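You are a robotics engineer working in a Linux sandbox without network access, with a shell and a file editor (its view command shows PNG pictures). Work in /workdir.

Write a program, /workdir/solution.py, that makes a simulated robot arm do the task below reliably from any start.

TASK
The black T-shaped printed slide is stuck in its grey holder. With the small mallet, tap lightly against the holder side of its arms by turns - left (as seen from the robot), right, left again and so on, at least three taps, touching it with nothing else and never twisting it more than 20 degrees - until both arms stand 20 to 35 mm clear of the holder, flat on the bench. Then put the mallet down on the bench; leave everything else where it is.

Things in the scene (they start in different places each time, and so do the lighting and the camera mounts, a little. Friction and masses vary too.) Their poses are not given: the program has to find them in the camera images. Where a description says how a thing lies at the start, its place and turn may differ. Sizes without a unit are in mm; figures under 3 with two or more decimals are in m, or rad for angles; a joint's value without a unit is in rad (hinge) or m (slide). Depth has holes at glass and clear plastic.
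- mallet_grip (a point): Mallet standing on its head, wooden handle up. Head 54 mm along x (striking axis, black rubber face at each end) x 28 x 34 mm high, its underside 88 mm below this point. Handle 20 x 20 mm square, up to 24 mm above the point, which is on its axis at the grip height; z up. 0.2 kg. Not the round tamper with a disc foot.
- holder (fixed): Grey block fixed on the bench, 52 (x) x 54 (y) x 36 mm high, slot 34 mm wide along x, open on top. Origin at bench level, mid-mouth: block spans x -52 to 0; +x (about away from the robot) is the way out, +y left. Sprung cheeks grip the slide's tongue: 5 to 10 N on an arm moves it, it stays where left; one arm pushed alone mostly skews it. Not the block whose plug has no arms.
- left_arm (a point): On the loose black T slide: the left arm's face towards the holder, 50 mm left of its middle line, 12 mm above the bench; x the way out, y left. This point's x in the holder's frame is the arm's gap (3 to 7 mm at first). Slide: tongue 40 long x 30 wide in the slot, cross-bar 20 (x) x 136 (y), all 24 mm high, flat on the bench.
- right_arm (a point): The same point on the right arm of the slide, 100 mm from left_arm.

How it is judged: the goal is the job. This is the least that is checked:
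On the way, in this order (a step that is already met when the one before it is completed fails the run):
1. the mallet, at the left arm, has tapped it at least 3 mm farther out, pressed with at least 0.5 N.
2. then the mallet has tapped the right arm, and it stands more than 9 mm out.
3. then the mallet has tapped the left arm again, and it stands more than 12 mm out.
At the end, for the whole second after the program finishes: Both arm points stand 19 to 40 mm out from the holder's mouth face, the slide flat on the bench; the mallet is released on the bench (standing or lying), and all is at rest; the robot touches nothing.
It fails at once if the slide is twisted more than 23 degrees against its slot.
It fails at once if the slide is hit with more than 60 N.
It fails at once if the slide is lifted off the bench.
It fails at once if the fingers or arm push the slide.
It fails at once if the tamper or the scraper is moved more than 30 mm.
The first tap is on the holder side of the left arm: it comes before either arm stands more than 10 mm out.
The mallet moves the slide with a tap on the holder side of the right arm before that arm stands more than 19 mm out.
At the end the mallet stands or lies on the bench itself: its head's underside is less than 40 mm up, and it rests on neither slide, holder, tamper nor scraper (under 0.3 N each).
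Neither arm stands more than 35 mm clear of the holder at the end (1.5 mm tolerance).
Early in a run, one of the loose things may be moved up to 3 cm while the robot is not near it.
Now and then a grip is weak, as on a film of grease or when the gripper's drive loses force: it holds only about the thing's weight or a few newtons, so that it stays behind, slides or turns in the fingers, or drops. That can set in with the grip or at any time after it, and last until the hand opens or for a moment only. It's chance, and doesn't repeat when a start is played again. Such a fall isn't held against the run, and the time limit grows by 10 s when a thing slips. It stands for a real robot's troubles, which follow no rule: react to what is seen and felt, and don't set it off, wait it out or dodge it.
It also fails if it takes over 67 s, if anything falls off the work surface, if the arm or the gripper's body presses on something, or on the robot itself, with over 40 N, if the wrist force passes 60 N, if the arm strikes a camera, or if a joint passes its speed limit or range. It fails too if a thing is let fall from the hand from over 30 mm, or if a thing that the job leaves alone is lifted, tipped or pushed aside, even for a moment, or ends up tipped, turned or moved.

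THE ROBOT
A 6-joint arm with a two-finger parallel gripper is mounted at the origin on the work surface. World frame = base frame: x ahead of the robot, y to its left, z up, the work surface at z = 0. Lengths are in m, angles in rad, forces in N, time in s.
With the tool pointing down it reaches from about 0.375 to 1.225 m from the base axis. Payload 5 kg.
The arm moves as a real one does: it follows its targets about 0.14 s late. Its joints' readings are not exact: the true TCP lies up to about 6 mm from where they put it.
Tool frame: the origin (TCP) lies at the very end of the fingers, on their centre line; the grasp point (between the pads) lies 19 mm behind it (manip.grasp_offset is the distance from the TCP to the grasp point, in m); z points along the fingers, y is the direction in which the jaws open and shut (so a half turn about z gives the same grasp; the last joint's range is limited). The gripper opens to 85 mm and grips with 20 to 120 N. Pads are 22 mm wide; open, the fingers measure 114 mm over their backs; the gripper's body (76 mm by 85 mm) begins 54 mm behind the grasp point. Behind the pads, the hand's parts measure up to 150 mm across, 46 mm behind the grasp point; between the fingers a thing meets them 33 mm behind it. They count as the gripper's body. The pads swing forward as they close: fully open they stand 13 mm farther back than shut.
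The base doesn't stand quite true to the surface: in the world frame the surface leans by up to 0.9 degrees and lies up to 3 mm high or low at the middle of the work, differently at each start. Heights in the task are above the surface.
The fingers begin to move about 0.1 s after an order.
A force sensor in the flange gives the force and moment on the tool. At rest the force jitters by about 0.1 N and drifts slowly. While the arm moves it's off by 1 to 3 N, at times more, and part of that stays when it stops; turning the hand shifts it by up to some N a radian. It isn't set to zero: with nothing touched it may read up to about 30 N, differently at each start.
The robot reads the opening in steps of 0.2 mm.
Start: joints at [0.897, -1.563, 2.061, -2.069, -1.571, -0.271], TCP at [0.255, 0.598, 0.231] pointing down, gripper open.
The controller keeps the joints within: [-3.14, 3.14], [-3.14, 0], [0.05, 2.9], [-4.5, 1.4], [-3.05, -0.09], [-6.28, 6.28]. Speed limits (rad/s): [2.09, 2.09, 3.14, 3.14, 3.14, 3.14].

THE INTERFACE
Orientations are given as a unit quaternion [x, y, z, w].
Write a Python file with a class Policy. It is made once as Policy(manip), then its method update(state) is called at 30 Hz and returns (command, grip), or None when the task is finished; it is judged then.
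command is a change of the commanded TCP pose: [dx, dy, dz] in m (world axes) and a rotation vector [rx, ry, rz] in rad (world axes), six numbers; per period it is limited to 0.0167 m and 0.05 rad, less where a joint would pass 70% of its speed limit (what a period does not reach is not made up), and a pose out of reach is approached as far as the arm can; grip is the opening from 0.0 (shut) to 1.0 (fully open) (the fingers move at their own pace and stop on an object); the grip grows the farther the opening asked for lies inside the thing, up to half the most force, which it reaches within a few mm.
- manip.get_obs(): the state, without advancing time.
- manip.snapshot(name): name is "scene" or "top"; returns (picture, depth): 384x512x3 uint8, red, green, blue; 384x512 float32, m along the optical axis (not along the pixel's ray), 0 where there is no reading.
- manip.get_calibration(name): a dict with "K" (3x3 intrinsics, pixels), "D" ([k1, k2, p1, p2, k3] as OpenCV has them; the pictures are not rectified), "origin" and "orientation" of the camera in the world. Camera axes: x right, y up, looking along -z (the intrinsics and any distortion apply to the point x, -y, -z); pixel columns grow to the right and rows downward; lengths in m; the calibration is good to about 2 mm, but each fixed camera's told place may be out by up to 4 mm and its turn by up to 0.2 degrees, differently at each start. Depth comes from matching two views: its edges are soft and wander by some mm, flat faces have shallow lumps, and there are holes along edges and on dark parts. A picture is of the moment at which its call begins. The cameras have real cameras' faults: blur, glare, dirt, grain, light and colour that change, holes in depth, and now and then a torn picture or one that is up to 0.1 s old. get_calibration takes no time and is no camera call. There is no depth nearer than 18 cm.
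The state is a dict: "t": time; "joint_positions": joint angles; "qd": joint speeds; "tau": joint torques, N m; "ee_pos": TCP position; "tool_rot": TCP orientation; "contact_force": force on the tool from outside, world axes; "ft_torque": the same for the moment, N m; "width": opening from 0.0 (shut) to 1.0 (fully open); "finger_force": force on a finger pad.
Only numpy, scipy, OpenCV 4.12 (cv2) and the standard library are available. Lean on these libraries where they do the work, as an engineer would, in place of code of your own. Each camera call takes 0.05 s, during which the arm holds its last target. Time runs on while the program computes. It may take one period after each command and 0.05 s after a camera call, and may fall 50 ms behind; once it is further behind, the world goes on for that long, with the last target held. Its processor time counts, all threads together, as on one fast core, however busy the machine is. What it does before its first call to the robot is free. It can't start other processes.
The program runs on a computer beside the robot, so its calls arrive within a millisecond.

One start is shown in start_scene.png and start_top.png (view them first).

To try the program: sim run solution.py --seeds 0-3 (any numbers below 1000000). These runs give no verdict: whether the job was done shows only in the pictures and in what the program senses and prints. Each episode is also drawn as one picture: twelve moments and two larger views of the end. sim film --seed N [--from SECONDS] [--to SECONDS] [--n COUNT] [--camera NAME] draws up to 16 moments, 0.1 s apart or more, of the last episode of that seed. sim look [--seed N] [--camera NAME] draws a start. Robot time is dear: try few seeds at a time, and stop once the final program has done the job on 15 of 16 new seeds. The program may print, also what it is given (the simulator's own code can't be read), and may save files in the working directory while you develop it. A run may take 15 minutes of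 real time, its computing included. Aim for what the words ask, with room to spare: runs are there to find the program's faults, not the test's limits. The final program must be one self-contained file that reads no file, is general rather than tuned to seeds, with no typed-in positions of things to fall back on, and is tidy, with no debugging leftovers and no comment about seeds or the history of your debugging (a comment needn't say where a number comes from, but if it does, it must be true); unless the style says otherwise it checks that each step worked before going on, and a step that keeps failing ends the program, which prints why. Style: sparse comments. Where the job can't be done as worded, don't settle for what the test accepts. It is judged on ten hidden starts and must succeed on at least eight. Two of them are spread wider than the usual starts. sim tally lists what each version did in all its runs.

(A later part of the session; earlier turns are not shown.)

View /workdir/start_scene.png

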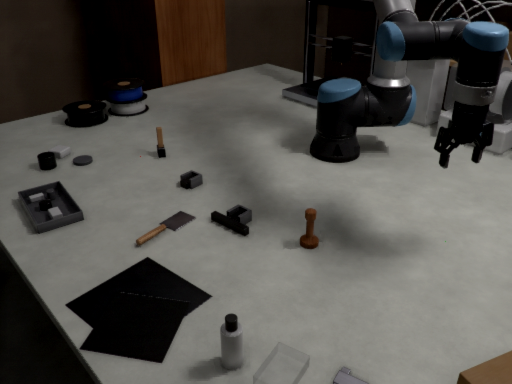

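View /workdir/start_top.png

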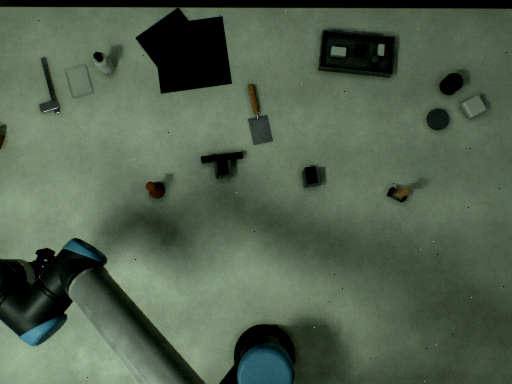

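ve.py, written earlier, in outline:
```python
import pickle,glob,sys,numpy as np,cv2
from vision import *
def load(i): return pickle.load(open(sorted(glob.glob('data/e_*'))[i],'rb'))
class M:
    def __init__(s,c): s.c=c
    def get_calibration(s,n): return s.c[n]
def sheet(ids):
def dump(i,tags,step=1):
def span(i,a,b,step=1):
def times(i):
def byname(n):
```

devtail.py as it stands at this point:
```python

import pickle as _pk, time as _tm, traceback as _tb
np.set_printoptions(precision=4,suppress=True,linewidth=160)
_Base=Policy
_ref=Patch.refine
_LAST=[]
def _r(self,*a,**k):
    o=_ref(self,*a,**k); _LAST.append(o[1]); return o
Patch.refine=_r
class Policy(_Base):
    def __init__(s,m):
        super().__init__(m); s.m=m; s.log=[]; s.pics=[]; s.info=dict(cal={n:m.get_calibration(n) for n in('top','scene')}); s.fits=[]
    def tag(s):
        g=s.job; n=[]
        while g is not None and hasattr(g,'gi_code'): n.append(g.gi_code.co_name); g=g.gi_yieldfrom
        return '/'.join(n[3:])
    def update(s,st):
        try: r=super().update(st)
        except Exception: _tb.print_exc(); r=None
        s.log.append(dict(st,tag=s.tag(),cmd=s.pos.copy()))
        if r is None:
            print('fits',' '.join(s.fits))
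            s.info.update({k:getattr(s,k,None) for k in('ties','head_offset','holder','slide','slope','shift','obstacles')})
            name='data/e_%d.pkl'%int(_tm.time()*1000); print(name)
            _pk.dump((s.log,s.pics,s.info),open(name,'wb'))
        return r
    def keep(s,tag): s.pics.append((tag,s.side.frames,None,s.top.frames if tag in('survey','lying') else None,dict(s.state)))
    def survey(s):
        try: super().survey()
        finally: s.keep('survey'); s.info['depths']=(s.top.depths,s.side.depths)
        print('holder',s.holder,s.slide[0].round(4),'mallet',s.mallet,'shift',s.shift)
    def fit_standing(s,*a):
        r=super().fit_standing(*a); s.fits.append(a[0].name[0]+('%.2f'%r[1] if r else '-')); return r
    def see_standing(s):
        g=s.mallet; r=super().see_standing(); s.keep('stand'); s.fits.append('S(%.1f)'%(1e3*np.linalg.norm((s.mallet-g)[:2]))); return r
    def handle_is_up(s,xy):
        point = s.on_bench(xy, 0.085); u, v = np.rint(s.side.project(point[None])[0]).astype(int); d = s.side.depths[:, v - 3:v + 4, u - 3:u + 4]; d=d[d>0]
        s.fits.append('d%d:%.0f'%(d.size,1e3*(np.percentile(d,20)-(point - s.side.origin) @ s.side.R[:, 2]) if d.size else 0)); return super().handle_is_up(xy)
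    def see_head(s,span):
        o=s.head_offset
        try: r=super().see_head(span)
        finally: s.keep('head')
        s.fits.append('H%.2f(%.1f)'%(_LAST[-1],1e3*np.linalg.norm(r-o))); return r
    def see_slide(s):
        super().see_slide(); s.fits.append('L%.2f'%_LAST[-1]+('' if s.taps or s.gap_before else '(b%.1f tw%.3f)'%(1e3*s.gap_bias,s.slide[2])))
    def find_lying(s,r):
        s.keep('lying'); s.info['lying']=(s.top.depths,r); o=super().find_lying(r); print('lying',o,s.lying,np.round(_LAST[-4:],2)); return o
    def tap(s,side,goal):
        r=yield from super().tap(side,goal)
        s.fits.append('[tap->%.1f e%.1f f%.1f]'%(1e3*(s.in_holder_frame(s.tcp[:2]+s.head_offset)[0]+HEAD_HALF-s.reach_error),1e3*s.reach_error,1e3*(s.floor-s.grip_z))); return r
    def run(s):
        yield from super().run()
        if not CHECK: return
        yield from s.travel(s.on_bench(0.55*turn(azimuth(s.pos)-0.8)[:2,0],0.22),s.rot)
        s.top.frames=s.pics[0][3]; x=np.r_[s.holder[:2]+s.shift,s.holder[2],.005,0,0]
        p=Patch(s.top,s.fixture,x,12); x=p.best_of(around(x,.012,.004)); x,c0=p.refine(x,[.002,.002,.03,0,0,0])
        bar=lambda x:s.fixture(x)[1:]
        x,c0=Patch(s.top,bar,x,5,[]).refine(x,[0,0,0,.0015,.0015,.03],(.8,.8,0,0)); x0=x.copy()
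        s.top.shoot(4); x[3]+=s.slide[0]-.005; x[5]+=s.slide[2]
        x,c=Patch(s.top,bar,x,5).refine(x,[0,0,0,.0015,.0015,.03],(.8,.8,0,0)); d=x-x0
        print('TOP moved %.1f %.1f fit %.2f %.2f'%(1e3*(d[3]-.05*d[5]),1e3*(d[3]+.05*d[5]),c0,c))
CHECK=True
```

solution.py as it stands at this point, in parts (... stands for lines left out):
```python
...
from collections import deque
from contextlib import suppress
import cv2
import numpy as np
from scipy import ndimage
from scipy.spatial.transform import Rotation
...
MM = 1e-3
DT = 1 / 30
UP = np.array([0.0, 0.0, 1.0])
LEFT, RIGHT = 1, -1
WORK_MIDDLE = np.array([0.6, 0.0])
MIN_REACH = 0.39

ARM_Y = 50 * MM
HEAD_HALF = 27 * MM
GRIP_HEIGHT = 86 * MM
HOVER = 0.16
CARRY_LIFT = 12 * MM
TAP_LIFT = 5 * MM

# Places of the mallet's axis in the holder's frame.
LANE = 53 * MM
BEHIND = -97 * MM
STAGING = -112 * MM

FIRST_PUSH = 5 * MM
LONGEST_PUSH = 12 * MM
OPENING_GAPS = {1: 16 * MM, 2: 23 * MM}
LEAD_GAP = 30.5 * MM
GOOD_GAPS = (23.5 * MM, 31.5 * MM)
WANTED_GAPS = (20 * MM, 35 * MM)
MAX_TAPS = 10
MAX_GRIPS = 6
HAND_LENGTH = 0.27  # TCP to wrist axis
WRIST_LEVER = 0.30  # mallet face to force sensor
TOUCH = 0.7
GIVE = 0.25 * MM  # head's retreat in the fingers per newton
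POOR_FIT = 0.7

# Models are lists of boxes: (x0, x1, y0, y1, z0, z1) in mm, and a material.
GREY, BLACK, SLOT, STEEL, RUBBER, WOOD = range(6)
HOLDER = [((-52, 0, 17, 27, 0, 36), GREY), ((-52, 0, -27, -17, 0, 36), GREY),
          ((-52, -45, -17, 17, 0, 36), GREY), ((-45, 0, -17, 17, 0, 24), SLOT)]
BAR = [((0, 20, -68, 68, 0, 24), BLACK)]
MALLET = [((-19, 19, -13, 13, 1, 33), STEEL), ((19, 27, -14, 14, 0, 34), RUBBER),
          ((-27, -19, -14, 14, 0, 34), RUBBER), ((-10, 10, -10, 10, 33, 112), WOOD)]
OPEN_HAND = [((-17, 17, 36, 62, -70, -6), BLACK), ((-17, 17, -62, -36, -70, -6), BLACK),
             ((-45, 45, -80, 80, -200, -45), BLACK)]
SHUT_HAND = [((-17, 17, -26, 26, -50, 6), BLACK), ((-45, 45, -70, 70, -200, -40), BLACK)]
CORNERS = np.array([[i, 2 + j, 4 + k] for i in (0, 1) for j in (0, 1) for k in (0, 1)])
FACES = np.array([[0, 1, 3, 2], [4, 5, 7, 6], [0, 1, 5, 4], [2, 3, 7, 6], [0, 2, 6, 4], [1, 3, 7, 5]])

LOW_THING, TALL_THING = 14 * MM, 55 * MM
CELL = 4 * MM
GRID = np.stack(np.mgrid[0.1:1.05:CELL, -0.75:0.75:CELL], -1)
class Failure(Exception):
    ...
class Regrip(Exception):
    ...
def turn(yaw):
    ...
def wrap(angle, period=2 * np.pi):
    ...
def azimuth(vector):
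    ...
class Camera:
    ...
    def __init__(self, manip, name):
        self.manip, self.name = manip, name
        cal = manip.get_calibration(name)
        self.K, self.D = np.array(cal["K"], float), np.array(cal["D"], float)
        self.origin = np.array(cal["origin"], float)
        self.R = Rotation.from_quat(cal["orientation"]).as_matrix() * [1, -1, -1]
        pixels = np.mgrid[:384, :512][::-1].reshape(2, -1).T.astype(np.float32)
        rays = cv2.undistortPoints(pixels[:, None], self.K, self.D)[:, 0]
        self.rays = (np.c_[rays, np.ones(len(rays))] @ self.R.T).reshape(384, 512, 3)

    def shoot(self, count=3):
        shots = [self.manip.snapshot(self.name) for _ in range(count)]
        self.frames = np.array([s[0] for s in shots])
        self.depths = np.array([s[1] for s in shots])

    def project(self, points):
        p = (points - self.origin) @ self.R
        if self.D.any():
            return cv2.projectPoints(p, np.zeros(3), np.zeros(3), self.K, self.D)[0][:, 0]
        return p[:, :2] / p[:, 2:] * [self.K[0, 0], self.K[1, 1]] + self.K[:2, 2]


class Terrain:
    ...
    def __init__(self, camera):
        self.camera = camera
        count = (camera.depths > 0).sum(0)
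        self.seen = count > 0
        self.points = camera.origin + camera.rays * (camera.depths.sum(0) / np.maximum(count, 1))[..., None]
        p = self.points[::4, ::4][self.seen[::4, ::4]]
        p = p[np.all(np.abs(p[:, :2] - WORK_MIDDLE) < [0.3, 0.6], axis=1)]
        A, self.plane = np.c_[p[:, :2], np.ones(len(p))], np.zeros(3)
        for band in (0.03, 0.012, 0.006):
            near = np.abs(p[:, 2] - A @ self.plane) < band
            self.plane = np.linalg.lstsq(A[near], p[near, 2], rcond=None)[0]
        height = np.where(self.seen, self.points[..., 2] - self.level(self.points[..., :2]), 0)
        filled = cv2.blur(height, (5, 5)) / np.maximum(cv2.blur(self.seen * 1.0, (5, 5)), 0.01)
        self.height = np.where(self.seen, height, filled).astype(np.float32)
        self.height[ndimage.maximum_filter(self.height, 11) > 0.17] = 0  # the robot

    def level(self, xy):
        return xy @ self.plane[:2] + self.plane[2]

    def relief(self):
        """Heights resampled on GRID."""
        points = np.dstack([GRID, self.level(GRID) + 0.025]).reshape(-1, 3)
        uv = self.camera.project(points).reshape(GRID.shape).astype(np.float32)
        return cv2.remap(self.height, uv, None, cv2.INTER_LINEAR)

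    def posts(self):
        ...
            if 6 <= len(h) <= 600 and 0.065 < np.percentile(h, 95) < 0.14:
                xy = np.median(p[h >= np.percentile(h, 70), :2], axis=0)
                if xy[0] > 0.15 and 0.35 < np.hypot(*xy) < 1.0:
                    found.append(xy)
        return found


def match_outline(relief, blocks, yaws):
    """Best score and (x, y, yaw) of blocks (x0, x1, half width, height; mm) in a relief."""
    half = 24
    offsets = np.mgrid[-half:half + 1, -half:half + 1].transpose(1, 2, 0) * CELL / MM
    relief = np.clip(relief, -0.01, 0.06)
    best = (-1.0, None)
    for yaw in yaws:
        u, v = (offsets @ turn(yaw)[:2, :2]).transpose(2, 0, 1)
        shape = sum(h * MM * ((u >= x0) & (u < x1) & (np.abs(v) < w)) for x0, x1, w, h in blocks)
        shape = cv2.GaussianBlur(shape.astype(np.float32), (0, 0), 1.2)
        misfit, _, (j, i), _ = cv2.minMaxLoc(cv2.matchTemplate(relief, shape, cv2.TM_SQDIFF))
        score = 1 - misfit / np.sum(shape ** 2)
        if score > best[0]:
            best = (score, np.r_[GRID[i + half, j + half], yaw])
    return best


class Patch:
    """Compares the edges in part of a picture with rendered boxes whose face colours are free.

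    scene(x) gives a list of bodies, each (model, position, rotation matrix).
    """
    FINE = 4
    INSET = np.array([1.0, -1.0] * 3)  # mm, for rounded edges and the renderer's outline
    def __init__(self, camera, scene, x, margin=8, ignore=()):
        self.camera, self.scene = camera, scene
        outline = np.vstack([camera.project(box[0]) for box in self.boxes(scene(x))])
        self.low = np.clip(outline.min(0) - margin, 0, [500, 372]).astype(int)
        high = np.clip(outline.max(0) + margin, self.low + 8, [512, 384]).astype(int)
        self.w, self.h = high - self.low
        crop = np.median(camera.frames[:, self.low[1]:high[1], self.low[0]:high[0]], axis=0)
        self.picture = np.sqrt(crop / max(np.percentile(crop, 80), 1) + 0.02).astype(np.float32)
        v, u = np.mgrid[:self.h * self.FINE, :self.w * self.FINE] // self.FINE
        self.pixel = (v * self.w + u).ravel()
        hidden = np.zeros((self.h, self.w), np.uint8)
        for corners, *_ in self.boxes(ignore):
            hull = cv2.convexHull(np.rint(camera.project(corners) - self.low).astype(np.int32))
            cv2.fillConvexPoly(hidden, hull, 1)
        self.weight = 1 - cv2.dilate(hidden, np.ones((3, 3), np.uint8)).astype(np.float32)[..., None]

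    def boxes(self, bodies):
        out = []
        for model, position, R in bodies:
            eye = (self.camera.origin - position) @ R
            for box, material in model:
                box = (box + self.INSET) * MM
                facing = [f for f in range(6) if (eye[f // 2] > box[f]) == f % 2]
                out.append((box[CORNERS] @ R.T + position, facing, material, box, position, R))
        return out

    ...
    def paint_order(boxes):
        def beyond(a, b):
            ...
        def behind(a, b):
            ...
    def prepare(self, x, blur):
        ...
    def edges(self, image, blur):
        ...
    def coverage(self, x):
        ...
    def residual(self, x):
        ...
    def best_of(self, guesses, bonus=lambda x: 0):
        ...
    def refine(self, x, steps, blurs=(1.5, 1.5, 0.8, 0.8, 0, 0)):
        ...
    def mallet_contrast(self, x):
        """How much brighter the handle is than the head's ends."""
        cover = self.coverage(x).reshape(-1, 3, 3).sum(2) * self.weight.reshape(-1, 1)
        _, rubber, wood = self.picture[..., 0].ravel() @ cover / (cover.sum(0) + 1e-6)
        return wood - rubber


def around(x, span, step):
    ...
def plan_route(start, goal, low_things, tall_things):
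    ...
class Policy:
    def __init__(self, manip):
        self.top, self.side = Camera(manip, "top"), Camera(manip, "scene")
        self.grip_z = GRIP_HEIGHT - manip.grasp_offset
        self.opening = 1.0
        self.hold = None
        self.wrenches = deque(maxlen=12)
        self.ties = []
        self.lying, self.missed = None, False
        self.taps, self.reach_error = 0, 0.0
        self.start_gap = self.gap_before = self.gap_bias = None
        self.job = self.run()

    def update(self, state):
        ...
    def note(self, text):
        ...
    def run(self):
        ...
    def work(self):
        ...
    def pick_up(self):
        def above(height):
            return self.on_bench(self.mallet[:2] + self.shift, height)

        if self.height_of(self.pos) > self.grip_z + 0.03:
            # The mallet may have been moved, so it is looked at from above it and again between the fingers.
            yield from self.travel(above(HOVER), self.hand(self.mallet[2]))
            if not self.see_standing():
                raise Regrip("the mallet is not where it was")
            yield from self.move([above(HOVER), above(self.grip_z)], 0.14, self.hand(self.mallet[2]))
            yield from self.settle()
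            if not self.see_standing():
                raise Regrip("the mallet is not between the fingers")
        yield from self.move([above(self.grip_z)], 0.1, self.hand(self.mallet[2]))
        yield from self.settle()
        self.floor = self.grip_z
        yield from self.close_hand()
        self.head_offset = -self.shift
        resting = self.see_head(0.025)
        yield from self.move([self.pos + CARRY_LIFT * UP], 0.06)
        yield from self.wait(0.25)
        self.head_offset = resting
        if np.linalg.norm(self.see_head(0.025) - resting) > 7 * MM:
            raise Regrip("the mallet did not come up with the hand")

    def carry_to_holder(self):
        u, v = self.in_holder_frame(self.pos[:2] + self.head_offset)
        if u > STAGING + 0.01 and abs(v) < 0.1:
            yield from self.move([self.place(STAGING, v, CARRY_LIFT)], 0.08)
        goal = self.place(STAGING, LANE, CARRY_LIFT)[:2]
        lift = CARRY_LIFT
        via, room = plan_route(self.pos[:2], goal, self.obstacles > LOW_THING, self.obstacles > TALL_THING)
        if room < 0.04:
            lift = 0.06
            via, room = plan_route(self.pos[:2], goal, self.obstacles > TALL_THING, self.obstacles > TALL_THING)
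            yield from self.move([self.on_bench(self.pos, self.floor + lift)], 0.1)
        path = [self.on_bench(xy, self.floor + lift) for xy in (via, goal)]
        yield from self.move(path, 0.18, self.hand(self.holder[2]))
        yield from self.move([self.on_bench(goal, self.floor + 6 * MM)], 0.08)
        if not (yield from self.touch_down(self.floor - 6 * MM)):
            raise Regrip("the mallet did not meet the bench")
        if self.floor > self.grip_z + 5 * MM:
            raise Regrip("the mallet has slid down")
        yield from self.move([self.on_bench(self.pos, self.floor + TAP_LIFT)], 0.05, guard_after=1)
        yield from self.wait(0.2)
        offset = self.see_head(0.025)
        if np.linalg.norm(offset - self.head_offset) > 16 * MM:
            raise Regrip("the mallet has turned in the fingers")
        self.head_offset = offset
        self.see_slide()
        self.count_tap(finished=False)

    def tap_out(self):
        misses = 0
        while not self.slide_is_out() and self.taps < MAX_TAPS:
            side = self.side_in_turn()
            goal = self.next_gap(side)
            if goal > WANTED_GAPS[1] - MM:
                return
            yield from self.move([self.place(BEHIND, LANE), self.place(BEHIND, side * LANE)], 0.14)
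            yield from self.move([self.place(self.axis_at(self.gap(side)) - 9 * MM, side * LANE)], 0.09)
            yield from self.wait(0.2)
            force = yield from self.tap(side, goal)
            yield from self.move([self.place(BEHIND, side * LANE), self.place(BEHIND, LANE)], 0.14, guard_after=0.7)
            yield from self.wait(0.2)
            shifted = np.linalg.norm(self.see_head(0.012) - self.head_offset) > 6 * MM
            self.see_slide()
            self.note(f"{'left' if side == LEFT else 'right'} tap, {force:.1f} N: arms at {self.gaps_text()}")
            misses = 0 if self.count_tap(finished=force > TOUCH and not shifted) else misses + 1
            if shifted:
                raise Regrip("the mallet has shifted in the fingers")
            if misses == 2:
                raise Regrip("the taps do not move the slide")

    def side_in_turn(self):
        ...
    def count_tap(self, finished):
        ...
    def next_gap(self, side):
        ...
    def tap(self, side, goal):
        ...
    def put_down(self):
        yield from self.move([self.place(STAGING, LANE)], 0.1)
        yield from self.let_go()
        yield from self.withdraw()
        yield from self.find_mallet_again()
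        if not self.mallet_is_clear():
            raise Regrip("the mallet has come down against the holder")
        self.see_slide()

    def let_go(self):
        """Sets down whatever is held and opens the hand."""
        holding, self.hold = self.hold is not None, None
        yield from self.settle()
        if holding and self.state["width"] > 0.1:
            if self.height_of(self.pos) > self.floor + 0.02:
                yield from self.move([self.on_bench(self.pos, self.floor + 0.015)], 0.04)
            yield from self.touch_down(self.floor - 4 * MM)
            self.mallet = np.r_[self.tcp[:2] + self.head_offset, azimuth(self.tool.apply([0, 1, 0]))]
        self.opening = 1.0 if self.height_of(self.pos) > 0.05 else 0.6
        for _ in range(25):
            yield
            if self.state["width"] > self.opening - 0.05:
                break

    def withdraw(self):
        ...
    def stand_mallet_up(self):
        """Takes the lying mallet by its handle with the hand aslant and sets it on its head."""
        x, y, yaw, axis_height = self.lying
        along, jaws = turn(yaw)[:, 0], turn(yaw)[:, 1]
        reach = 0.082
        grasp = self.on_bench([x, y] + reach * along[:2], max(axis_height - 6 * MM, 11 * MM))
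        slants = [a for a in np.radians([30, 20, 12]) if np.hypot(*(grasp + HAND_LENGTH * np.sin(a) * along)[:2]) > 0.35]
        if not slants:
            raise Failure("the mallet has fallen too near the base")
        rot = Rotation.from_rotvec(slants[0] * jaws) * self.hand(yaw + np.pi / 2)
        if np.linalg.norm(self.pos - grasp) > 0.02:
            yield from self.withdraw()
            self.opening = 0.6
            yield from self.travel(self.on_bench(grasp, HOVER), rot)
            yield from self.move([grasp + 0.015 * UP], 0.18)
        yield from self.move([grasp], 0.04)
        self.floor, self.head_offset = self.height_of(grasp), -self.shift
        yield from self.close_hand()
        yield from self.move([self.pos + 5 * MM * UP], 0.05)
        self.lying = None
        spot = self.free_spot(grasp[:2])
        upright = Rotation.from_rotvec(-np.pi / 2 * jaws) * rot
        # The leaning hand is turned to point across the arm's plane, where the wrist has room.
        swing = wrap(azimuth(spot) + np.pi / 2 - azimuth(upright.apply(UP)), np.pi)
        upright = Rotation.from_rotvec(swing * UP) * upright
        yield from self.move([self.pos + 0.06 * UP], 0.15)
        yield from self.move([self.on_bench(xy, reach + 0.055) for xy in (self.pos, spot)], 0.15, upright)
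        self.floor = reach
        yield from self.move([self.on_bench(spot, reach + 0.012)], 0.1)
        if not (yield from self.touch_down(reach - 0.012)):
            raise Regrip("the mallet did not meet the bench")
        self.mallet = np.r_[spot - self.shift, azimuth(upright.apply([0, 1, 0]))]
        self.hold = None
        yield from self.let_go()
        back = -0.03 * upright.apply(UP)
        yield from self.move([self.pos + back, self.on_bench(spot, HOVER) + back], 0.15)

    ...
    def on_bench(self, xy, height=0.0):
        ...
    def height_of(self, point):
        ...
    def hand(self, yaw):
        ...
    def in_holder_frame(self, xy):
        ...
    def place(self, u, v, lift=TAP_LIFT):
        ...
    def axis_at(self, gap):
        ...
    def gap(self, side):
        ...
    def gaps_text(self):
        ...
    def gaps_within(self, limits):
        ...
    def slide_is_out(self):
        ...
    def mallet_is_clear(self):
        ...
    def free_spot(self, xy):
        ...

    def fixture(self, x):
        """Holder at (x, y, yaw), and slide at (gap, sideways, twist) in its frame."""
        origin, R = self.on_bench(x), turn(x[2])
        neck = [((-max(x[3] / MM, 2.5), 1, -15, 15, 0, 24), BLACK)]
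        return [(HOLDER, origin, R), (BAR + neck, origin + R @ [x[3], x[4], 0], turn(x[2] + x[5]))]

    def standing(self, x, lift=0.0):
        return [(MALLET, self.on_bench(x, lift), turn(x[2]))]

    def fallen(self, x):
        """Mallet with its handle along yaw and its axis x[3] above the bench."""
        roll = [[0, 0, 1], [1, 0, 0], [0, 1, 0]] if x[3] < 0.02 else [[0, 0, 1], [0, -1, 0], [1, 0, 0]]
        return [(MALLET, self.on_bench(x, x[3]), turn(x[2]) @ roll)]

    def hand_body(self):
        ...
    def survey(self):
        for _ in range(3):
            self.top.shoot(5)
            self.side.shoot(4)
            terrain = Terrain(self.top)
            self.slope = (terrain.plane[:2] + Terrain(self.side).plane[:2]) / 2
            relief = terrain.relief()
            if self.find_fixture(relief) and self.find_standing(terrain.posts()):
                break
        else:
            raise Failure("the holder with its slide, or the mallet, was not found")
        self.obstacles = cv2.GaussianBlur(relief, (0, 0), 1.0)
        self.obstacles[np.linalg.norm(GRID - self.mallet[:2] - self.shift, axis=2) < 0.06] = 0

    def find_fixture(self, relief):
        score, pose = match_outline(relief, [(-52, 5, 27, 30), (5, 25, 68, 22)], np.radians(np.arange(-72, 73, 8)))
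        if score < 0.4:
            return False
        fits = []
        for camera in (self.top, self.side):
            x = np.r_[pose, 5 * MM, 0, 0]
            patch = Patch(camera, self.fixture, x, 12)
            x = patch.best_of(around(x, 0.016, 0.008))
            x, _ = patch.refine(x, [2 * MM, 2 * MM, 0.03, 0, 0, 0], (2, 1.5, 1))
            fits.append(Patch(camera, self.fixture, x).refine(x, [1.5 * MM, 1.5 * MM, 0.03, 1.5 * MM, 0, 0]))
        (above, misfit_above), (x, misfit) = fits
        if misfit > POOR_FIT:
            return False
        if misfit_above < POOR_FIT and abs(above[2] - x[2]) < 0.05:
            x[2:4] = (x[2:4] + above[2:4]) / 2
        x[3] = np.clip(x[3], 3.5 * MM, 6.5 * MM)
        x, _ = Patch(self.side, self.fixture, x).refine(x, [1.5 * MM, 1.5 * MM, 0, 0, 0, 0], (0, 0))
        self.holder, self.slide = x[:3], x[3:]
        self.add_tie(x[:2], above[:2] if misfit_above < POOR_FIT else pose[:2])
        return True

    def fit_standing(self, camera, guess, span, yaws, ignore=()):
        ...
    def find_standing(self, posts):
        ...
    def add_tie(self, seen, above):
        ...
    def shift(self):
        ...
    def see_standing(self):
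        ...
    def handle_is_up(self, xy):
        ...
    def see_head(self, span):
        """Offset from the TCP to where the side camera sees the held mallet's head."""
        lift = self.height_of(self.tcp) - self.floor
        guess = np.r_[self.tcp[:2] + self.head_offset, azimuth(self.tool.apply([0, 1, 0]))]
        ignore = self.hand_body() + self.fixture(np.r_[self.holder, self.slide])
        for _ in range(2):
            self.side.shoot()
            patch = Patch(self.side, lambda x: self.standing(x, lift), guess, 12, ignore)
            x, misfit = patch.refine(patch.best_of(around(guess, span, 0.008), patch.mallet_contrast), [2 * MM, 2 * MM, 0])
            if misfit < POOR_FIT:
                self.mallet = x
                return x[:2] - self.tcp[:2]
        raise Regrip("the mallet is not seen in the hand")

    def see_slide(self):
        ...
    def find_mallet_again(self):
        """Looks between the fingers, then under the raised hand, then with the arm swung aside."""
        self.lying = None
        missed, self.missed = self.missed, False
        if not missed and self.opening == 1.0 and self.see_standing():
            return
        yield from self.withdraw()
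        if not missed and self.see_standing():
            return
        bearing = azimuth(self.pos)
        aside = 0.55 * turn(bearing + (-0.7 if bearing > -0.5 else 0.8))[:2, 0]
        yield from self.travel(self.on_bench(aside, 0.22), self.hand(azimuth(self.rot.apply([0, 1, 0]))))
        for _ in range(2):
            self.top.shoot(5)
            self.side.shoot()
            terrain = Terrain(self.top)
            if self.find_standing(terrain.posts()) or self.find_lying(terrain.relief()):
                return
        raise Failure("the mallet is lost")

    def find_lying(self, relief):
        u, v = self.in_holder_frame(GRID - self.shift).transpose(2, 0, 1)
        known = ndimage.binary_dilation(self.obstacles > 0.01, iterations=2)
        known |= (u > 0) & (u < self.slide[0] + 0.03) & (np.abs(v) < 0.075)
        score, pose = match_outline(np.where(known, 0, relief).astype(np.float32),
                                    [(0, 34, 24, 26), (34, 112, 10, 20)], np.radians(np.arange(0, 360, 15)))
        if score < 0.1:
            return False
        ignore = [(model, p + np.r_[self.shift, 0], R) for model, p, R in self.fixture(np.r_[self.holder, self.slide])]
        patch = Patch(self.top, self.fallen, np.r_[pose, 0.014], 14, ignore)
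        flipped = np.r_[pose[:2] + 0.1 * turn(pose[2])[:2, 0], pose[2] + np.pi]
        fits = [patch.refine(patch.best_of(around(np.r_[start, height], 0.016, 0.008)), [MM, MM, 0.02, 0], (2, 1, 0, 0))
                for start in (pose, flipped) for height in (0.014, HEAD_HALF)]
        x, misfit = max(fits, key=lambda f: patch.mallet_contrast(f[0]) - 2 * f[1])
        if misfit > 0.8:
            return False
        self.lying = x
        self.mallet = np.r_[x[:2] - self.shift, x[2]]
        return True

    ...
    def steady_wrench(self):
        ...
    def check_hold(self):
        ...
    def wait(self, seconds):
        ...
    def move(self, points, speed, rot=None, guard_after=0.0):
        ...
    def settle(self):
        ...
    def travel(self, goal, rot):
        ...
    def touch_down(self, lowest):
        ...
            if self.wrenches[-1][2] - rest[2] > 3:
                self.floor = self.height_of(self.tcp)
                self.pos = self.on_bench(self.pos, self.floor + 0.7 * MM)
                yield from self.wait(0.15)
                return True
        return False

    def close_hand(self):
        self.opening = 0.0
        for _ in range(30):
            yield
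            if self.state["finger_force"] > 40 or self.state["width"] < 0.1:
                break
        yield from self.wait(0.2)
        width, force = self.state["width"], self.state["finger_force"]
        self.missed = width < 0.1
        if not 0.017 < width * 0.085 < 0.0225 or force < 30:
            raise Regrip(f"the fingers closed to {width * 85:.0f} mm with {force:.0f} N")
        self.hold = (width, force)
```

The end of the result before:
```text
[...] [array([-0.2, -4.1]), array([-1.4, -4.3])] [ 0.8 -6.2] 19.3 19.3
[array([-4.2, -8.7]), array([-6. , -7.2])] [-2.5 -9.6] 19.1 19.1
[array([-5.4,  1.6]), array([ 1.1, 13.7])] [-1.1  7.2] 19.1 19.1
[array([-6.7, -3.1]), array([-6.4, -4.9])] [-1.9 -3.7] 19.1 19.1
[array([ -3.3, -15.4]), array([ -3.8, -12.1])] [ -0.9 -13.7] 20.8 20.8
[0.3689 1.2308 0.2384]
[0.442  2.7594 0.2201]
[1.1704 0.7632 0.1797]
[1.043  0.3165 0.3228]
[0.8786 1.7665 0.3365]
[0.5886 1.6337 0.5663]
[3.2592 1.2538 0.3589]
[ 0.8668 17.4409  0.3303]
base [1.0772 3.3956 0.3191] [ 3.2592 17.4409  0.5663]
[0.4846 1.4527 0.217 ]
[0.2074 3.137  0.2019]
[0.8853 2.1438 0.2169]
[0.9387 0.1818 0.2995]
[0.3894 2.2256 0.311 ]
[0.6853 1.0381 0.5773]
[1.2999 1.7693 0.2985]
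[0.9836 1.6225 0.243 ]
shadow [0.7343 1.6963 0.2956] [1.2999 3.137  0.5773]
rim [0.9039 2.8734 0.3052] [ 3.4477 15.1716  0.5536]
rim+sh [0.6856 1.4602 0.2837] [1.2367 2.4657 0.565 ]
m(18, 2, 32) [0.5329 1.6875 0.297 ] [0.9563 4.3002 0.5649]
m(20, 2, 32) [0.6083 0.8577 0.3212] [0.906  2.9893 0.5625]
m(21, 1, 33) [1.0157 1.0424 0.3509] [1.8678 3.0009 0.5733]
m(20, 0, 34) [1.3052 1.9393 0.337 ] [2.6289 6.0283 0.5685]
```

```bash
cd /workdir; python3 - <<'E'
s=open('solution.py').read()
def rep(a,b):
    global s
    assert a in s,a
    s=s.replace(a,b)
rep("GREY, BLACK, SLOT, STEEL, RUBBER, WOOD = range(6)","GREY, BLACK, SLOT, STEEL, RUBBER, WOOD, SHADE = range(7)")
rep('''MALLET = [((-19, 19, -13, 13, 1, 33), STEEL), ((19, 27, -14, 14, 0, 34), RUBBER),
          ((-27, -19, -14, 14, 0, 34), RUBBER), ((-10, 10, -10, 10, 33, 112), WOOD)]
''','''MALLET = [((-19, 19, -12, 12, 2, 32), STEEL), ((19, 27, -14, 14, 2, 32), RUBBER),
          ((-27, -19, -14, 14, 2, 32), RUBBER), ((-10, 10, -10, 10, 32, 112), WOOD)]
SHADOW = [((-30, 30, -17, 17, -3, 0), SHADE)]
''')
rep("self.coverage(x).reshape(-1, 3, 3).sum(2)","self.coverage(x)[..., :9].reshape(-1, 3, 3).sum(2)")
rep('''    def standing(self, x, lift=0.0):
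        return [(MALLET, self.on_bench(x, lift), turn(x[2]))]
''','''    def standing(self, x):
        return [(MALLET, self.on_bench(x), turn(x[2]))]

    def held(self, x):
        lift = self.height_of(self.tcp) - self.floor
        return [(MALLET, self.on_bench(x, lift), turn(x[2])), (SHADOW, self.on_bench(x), turn(x[2]))]
''')
rep("        lift = self.height_of(self.tcp) - self.floor\n        guess","        guess")
rep("lambda x: self.standing(x, lift), guess","self.held, guess")
# occluders
rep('''        self.rays = (np.c_[rays, np.ones(len(rays))] @ self.R.T).reshape(384, 512, 3)
''','''        self.rays = (np.c_[rays, np.ones(len(rays))] @ self.R.T).reshape(384, 512, 3)
        self.plane = np.zeros(3)
''')
rep('''    def project(self, points):''','''    def cloud(self, window=np.s_[:, :]):
        """World points of the latest depth pictures, and where there was a reading."""
        depths = self.depths[(slice(None), *window)]
        count = (depths > 0).sum(0)
        return self.origin + self.rays[window] * (depths.sum(0) / np.maximum(count, 1))[..., None], count > 0

    def level(self, points):
        """Height of the bench under the points, as this camera's depth has it."""
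        return points[..., :2] @ self.plane[:2] + self.plane[2]

    def project(self, points):''')
a=s.index("        count = (camera.depths > 0).sum(0)"); b=s.index("        filled = cv2.blur")
s=s[:a]+'''        self.points, self.seen = camera.cloud()
        p = self.points[::4, ::4][self.seen[::4, ::4]]
        p = p[np.all(np.abs(p[:, :2] - WORK_MIDDLE) < [0.3, 0.6], axis=1)]
        for band in (0.03, 0.012, 0.006):
            flat = p[np.abs(p[:, 2] - camera.level(p)) < band]
            camera.plane = np.linalg.lstsq(np.c_[flat[:, :2], np.ones(len(flat))], flat[:, 2], rcond=None)[0]
        height = np.where(self.seen, self.points[..., 2] - camera.level(self.points), 0)
'''+s[b:]
rep('''    def level(self, xy):
        return xy @ self.plane[:2] + self.plane[2]

''','')
rep("self.level(GRID)","self.camera.level(GRID)")
rep('''            terrain = Terrain(self.top)
            self.slope = (terrain.plane[:2] + Terrain(self.side).plane[:2]) / 2
''','''            terrain, _ = Terrain(self.top), Terrain(self.side)
            self.slope = (self.top.plane[:2] + self.side.plane[:2]) / 2
''')
rep('''        outline = np.vstack([camera.project(box[0]) for box in self.boxes(scene(x))])
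''','''        extent = np.vstack([box[0] for box in self.boxes(scene(x))])
        outline = camera.project(extent)
''')
rep('''        crop = np.median(camera.frames[:, self.low[1]:high[1], self.low[0]:high[0]], axis=0)
''','''        window = np.s_[self.low[1]:high[1], self.low[0]:high[0]]
        crop = np.median([frame[window] for frame in camera.frames], axis=0)
''')
rep('''        hidden = np.zeros((self.h, self.w), np.uint8)
''','''        hidden = self.in_front(window, extent).astype(np.uint8)
''')
rep('''    def boxes(self, bodies):''','''    def in_front(self, window, extent):
        """Pixels of other things that stand between the camera and the model."""
        points, seen = self.camera.cloud(window)
        nearest = np.linalg.norm(extent - self.camera.origin, axis=1).min()
        nearer = np.linalg.norm(points - self.camera.origin, axis=2) < nearest - 0.05
        raised = points[..., 2] - self.camera.level(points) > 0.018
        return ndimage.binary_dilation(ndimage.binary_opening(seen & nearer & raised))

    def boxes(self, bodies):''')
# viewing spot
rep("STAGING = -112 * MM\n","LOOKOUTS = [(u * MM, v * MM) for u in (-110, -135, -160) for v in (53, 25, 0, -25, -53)]\n")
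rep('''        if u > STAGING + 0.01 and abs(v) < 0.1:
            yield from self.move([self.place(STAGING, v, CARRY_LIFT)], 0.08)
        goal = self.place(STAGING, LANE, CARRY_LIFT)[:2]
''','''        if u > BEHIND and abs(v) < 0.1:
            yield from self.move([self.place(BEHIND - 0.01, v, CARRY_LIFT)], 0.08)
        goal = self.place(*self.lookout)[:2]
''')
rep("[self.place(BEHIND, LANE), self.place(BEHIND, side * LANE)], 0.14)","[self.place(BEHIND, side * LANE)], 0.14)")
rep("self.place(BEHIND, LANE)], 0.14, guard","self.place(*self.lookout)], 0.14, guard")
rep("        yield from self.move([self.place(STAGING, LANE)], 0.1)\n","")
rep('''self.shift, axis=2) < 0.06] = 0
''','''self.shift, axis=2) < 0.06] = 0
        self.lookout = min(LOOKOUTS, key=self.lookout_cost)

    def lookout_cost(self, spot):
        """Prefers a place behind the holder with room, within reach and in the side camera's plain view."""
        xy = self.holder[:2] + turn(self.holder[2])[:2, :2] @ spot + self.ties[0][2:]
        sight = self.side.origin - self.on_bench(xy)
        sight /= np.linalg.norm(sight[:2])
        ahead, aside = (GRID - xy) @ sight[:2], (GRID - xy) @ [-sight[1], sight[0]]
        blocking = (ahead > 0) & (np.abs(aside) < 0.045) & (self.obstacles > np.maximum(ahead * sight[2] - 0.01, LOW_THING))
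        crowding = (np.hypot(ahead, aside) < 0.045) & (self.obstacles > LOW_THING)
        detour = np.linalg.norm(np.subtract(spot, LOOKOUTS[0]))
        return blocking.sum() + 10 * crowding.sum() + 100 * detour + 1000 * (np.hypot(*xy) < MIN_REACH)
''')
# grip checks
a=s.index("        self.floor = self.grip_z\n"); b=s.index("    def carry_to_holder")
s=s[:a]+'''        self.floor, self.head_offset = self.grip_z, -self.shift
        yield from self.wait(0.1)
        empty = self.steady_wrench()
        yield from self.close_hand()
        if self.state["width"] * FULL_OPENING > HANDLE and self.mallet_is_clear():
            yield from self.centre_handle()
        self.head_offset = self.see_head(0.016)
        yield from self.move([self.pos + CARRY_LIFT * UP], 0.06)
        yield from self.wait(0.3)
        weight = empty[2] - self.steady_wrench()[2]
        if weight < 1.7 and np.linalg.norm(self.see_head(0.024) - self.head_offset) > 8 * MM:
            raise Regrip("the mallet did not come up with the hand")

    def centre_handle(self):
        """The pads have the handle by their edges: a crosswise squeeze brings it to their middle."""
        self.note("centring the handle")
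        for rot in (Rotation.from_rotvec(np.pi / 2 * UP) * self.rot, self.rot):
            yield from self.open_hand(1.0)
            yield from self.move([self.pos], 0.1, rot)
            yield from self.settle()
            yield from self.close_hand()
        offset = self.see_head(0.024)
        self.ties = [np.r_[self.mallet[:2], -offset]]

'''+s[b:]
rep('''        self.opening = 1.0 if self.height_of(self.pos) > 0.05 else 0.6
        for _ in range(25):
            yield
            if self.state["width"] > self.opening - 0.05:
                break
''','''        yield from self.open_hand(1.0 if self.height_of(self.pos) > 0.05 else 0.6)
''')
rep('''        self.hold = None
        yield from self.let_go()
        back''','''        yield from self.open_hand(1.0)
        back''')
rep('''    def close_hand(self):''','''    def open_hand(self, opening):
        self.hold, self.opening = None, opening
        for _ in range(25):
            yield
            if self.state["width"] > opening - 0.05:
                break

    def close_hand(self):''')
rep('''        if not 0.017 < width * 0.085 < 0.0225 or force < 30:
            raise Regrip(f"the fingers closed to {width * 85:.0f} mm with {force:.0f} N")''','''        if not 0.8 < width * FULL_OPENING / HANDLE < 1.4 or force < 40:
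            raise Regrip(f"the fingers closed to {width * FULL_OPENING / MM:.0f} mm with {force:.0f} N")''')
rep("HEAD_HALF = 27 * MM\n","HEAD_HALF = 27 * MM\nHANDLE = 20 * MM\nFULL_OPENING = 85 * MM\n")
rep("offset = self.see_head(0.025)","offset = self.see_head(0.024)")
rep("shifted = np.linalg.norm(self.see_head(0.012) - self.head_offset) > 6 * MM","shifted = all(np.linalg.norm(self.see_head(span) - self.head_offset) > 6 * MM for span in (0, 0.016))")
open('solution.py','w').write(s)
s=open('devtail.py').read()
s=s.replace("s.side.frames,None,","s.side.frames,s.side.depths.astype('f2'),").replace("'shift',s.shift)","'shift',s.shift,'look',s.lookout)").replace("CHECK=True","CHECK=False")
open('devtail.py','w').write(s)
E
cat > t7.py <<'E'
from ve import load,M
import solution as S,numpy as np,glob,time
N=len(glob.glob('data/e_*'))
mo=S.match_outline
def m2(rel,*a):
    r=mo(rel,*a); rel=rel.copy(); rel[np.linalg.norm(S.GRID-r[1][:2],axis=2)<.09]=0; print('outline %.2f next %.2f'%(r[0],mo(rel,*a)[0]),end=' '); return r
S.match_outline=m2
oc=S.Policy.fit_standing
def c(s,*a):
    r=oc(s,*a); print(a[0].name[0],'%.2f'%r[1] if r else '-',end=' '); return r
S.Policy.fit_standing=c
for i in range(N-18,N):
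    log,pics,info=load(i); m=M(info['cal']); m.grasp_offset=.0187
    fr={'top':(pics[0][3],info['depths'][0]),'scene':(pics[0][1],info['depths'][1])}; k=[0]
    def snap(n): k[0]+=1; j=k[0]%len(fr[n][0]); return fr[n][0][j],fr[n][1][j]
    m.snapshot=snap
    p=S.Policy(m); p.survey(); print(p.holder-info['holder'],p.mallet,p.shift,p.lookout)
E
OMP_NUM_THREADS=1 python3 t7.py
```

```text
outline 0.82 next 0.64 s - s 0.17 t 0.18 [ 0.0001  0.0001 -0.0004] [ 0.3936 -0.4582  1.5634] [0.0113 0.0103] (-0.11, 0.053)
outline 0.79 next 0.65 s 0.03 t 0.17 s - [-0.0001 -0.      0.0001] [0.5839 0.3702 0.295 ] [-0.0086 -0.0024] (-0.11, 0.053)
outline 0.88 next 0.55 s - s -0.09 t -0.34 [-0.0001  0.0001  0.0012] [ 0.4198  0.4662 -1.3375] [-0.0017 -0.0053] (-0.11, 0.053)
outline 0.80 next 0.70 s - s 0.10 t 0.11 [ 0.0003 -0.0001 -0.0027] [0.4323 0.3582 1.4034] [0.004 0.003] (-0.11, 0.053)
outline 0.77 next 0.74 s 0.18 t 0.08 s - [-0.0001 -0.0001 -0.0001] [ 0.4947 -0.4296  1.7307] [-0.0019  0.0036] (-0.11, 0.053)
outline 0.82 next 0.67 s 0.17 t 0.08 s - [-0.0017 -0.0004  0.0042] [ 0.5298 -0.3877  0.4346] [-0.0025 -0.0045] (-0.11, 0.053)
outline 0.83 next 0.71 s - s 0.02 t -0.06 [-0.0001  0.0001  0.0023] [0.4052 0.3621 2.0273] [-0.0019 -0.0002] (-0.11, 0.053)
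outline 0.90 next 0.70 s - s 0.19 t -0.10 [ 0.0001 -0.     -0.0014] [ 0.4623 -0.3733  2.0014] [0.0043 0.001 ] (-0.11, 0.053)
outline 0.83 next 0.71 s - s 0.02 t -0.06 [0. 0. 0.] [0.4052 0.3621 2.0273] [-0.0019 -0.0002] (-0.11, 0.053)
outline 0.80 next 0.70 s - s 0.10 t 0.11 [0. 0. 0.] [0.4323 0.3582 1.4034] [0.004 0.003] (-0.11, 0.053)
outline 0.78 next 0.66 s 0.04 t -0.01 s - [0. 0. 0.] [0.4632 0.3288 0.6277] [-0.0042 -0.0013] (-0.11, 0.053)
outline 0.86 next 0.54 s - s 0.12 t -0.32 [0. 0. 0.] [ 0.3835 -0.3029  0.9945] [0.0005 0.0027] (-0.11, 0.053)
outline 0.85 next 0.74 s 0.14 t 0.05 s - [0. 0. 0.] [ 0.4756 -0.3017  0.4862] [ 0.003  -0.0006] (-0.11, 0.053)
outline 0.83 next 0.72 s - s 0.12 t -0.02 [0. 0. 0.] [0.4349 0.4494 0.4704] [-0.003  -0.0042] (-0.11, 0.053)
outline 0.78 next 0.69 s - s 0.04 t 0.03 [0. 0. 0.] [0.3991 0.4212 0.5127] [-0.0087 -0.0061] (-0.11, 0.053)
outline 0.87 next 0.39 s - s -0.25 t 0.14 [0. 0. 0.] [ 0.4706 -0.2494  0.6279] [0.0007 0.0109] (-0.11, 0.025)
outline 0.84 next 0.72 s 0.03 t -0.12 s - [0. 0. 0.] [ 0.5963 -0.3029 -0.2758] [-0.005  -0.0063] (-0.11, 0.053)
outline 0.85 next 0.72 s - s 0.03 t -0.09 [0. 0. 0.] [ 0.3876 -0.2851  1.1867] [-0.0063 -0.0132] (-0.11, 0.053)
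```

```bash
cd /workdir; python3 - <<'E'
s=open('solution.py').read()
def rep(a,b):
    global s
    assert a in s,a
    s=s.replace(a,b)
a=s.index("def match_outline"); b=s.index("class Patch")
s=s[:a]+'''def match_outline(relief, blocks, yaws, count):
    """Best few (score, (x, y, yaw)) of blocks (x0, x1, half width, height; mm) in a relief."""
    half = 30
    offsets = np.mgrid[-half:half + 1, -half:half + 1].transpose(1, 2, 0) * CELL / MM
    relief = cv2.copyMakeBorder(np.clip(relief, -0.01, 0.06), *[half] * 4, cv2.BORDER_CONSTANT)
    scores = []
    for yaw in yaws:
        u, v = (offsets @ turn(yaw)[:2, :2]).transpose(2, 0, 1)
        shape = sum(h * MM * ((u >= x0) & (u < x1) & (np.abs(v) < w)) for x0, x1, w, h in blocks)
        near = ndimage.binary_dilation(shape > 0, iterations=5).astype(np.float32)
        shape = cv2.GaussianBlur(shape.astype(np.float32), (0, 0), 1.2)
        scores.append(1 - cv2.matchTemplate(relief, shape, cv2.TM_SQDIFF, mask=near) / np.sum(shape ** 2))
    best, which = np.max(scores, axis=0), np.argmax(scores, axis=0)
    found = []
    for _ in range(count):
        cell = np.unravel_index(np.argmax(best), best.shape)
        found.append((best[cell], np.r_[GRID[cell], yaws[which[cell]]]))
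        best[np.linalg.norm(GRID - GRID[cell], axis=2) < 0.09] = -1
    return found


'''+s[b:]
a=s.index("    def find_fixture"); b=s.index("        if misfit_above < POOR_FIT and abs")
s=s[:a]+'''    def fit_fixture(self, camera, pose):
        x = np.r_[pose, 5 * MM, 0, 0]
        patch = Patch(camera, self.fixture, x, 12)
        x = patch.best_of(around(x, 0.016, 0.008))
        x, _ = patch.refine(x, [2 * MM, 2 * MM, 0.03, 0, 0, 0], (2, 1.5, 1))
        return Patch(camera, self.fixture, x).refine(x, [1.5 * MM, 1.5 * MM, 0.03, 1.5 * MM, 0, 0])

    def find_fixture(self, relief):
        matches = match_outline(relief, [(-52, 5, 27, 30), (5, 25, 68, 22)], np.radians(np.arange(-72, 73, 8)), 3)
        fits = [(score, pose, *self.fit_fixture(self.side, pose))
                for score, pose in matches if score > matches[0][0] - 0.2]
        score, pose, x, misfit = max(fits, key=lambda f: f[0] - f[3])
        if score < 0.5 or misfit > POOR_FIT:
            return False
        above, misfit_above = self.fit_fixture(self.top, pose)
'''+s[b:]
rep('''        score, pose = match_outline(np.where(known, 0, relief).astype(np.float32),
                                    [(0, 34, 24, 26), (34, 112, 10, 20)], np.radians(np.arange(0, 360, 15)))''','''        (score, pose), = match_outline(np.where(known, 0, relief).astype(np.float32),
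                                       [(0, 34, 24, 26), (34, 112, 10, 20)], np.radians(np.arange(0, 360, 15)), 1)''')
open('solution.py','w').write(s)
s=open('t7.py').read()
s=s.replace("rel=rel.copy(); rel[np.linalg.norm(S.GRID-r[1][:2],axis=2)<.09]=0; print('outline %.2f next %.2f'%(r[0],mo(rel,*a)[0]),end=' ');","print([(round(float(q[0]),2),q[1][:2].round(2).tolist()) for q in r],end=' ');")
s=s.replace("for i in range(N-18","""of=S.Policy.fit_fixture
def f(s,*a):
    r=of(s,*a); print('F'+a[0].name[0],'%.2f'%r[1],end=' '); return r
S.Policy.fit_fixture=f
for i in range(N-18""").replace("p.survey(); print(p.holder-info['holder'],p.mallet,p.shift,p.lookout)","t=time.process_time(); p.survey(); print(np.abs(p.holder-info['holder']).max().round(4),round(time.process_time()-t,2))")
open('t7.py','w').write(s)
E
OMP_NUM_THREADS=1 python3 t7.py
```

```text
[(0.88, [0.58, 0.1]), (0.76, [0.82, -0.67]), (0.7, [0.6, -0.09])] Fs 0.24 Fs 0.86 Fs 0.75 Ft 0.74 s - s 0.17 t 0.18 0.0004 1.08
[(0.91, [0.62, -0.13]), (0.77, [0.8, -0.68]), (0.72, [0.56, 0.21])] Fs 0.24 Fs 0.74 Fs 0.50 Ft 0.31 s 0.03 t 0.17 s - 0.0001 1.09
[(0.93, [0.63, 0.18]), (0.74, [0.82, -0.69]), (0.66, [0.99, -0.22])] Fs 0.15 Fs 0.72 Ft 0.45 s - s -0.09 t -0.34 0.0012 1.05
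[(0.92, [0.58, 0.08]), (0.77, [0.81, -0.68]), (0.76, [0.59, -0.13])] Fs 0.17 Fs 0.87 Fs 0.44 Ft 0.34 s - s 0.10 t 0.11 0.0027 1.08
[(0.85, [0.6, -0.2]), (0.79, [0.58, 0.19]), (0.72, [0.8, -0.7])] Fs 0.23 Fs 0.72 Fs 0.61 Ft 0.19 s 0.18 t 0.08 s - 0.0001 1.1
[(0.9, [0.56, -0.06]), (0.75, [0.53, 0.13]), (0.74, [0.81, -0.67])] Fs 0.08 Fs 0.60 Fs 0.93 Ft 0.45 s 0.17 t 0.08 s - 0.0042 1.09
[(0.9, [0.55, 0.15]), (0.82, [0.82, -0.67]), (0.79, [0.61, -0.13])] Fs 0.18 Fs 0.92 Fs 0.51 Ft 0.25 s - s 0.02 t -0.06 0.0023 1.07
[(0.95, [0.62, -0.22]), (0.82, [0.8, -0.7]), (0.8, [0.56, 0.16])] Fs 0.16 Fs 0.76 Fs 0.61 Ft 0.37 s - s 0.19 t -0.10 0.0014 1.07
[(0.9, [0.55, 0.15]), (0.82, [0.82, -0.67]), (0.79, [0.61, -0.13])] Fs 0.18 Fs 0.92 Fs 0.51 Ft 0.25 s - s 0.02 t -0.06 0.0 1.1
[(0.92, [0.58, 0.08]), (0.77, [0.81, -0.68]), (0.76, [0.59, -0.13])] Fs 0.17 Fs 0.87 Fs 0.44 Ft 0.34 s - s 0.10 t 0.11 0.0 1.15
[(0.87, [0.62, 0.14]), (0.77, [0.8, -0.67]), (0.75, [0.5, -0.17])] Fs 0.25 Fs 0.76 Fs 0.51 Ft 0.49 s 0.04 t -0.01 s - 0.0 1.14
[(0.94, [0.62, -0.23]), (0.78, [0.8, -0.68]), (0.74, [0.89, -0.61])] Fs 0.32 Fs 0.70 Fs 0.59 Ft 0.28 s - s 0.12 t -0.32 0.0 1.09
[(0.93, [0.57, -0.14]), (0.79, [0.58, 0.14]), (0.75, [0.81, -0.69])] Fs 0.32 Fs 0.79 Fs 0.70 Ft 0.27 s 0.14 t 0.05 s - 0.0 1.1
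[(0.89, [0.54, 0.05]), (0.79, [0.57, -0.15]), (0.77, [0.8, -0.7])] Fs 0.16 Fs 0.61 Fs 0.69 Ft 0.26 s - s 0.12 t -0.02 0.0023 1.17
[(0.86, [0.52, 0.14]), (0.77, [0.8, -0.69]), (0.75, [0.58, -0.19])] Fs 0.26 Fs 0.78 Fs 0.50 Ft 0.38 s - s 0.04 t 0.03 0.0 1.08
[(0.93, [0.52, 0.18]), (0.77, [0.81, -0.67]), (0.77, [0.52, -0.15])] Fs 0.26 Fs 0.91 Fs 0.81 Ft 0.27 s - s -0.25 t 0.14 0.0 1.11
[(0.92, [0.63, -0.05]), (0.76, [0.55, 0.17]), (0.71, [1.02, -0.31])] Fs 0.30 Fs 0.59 Ft 0.52 s 0.03 t -0.12 s - 0.0 1.06
[(0.91, [0.64, -0.27]), (0.78, [0.56, 0.13]), (0.73, [0.8, -0.7])] Fs 0.23 Fs 0.60 Fs 0.75 Ft 0.32 s - s 0.03 t -0.09 0.0 1.04
```

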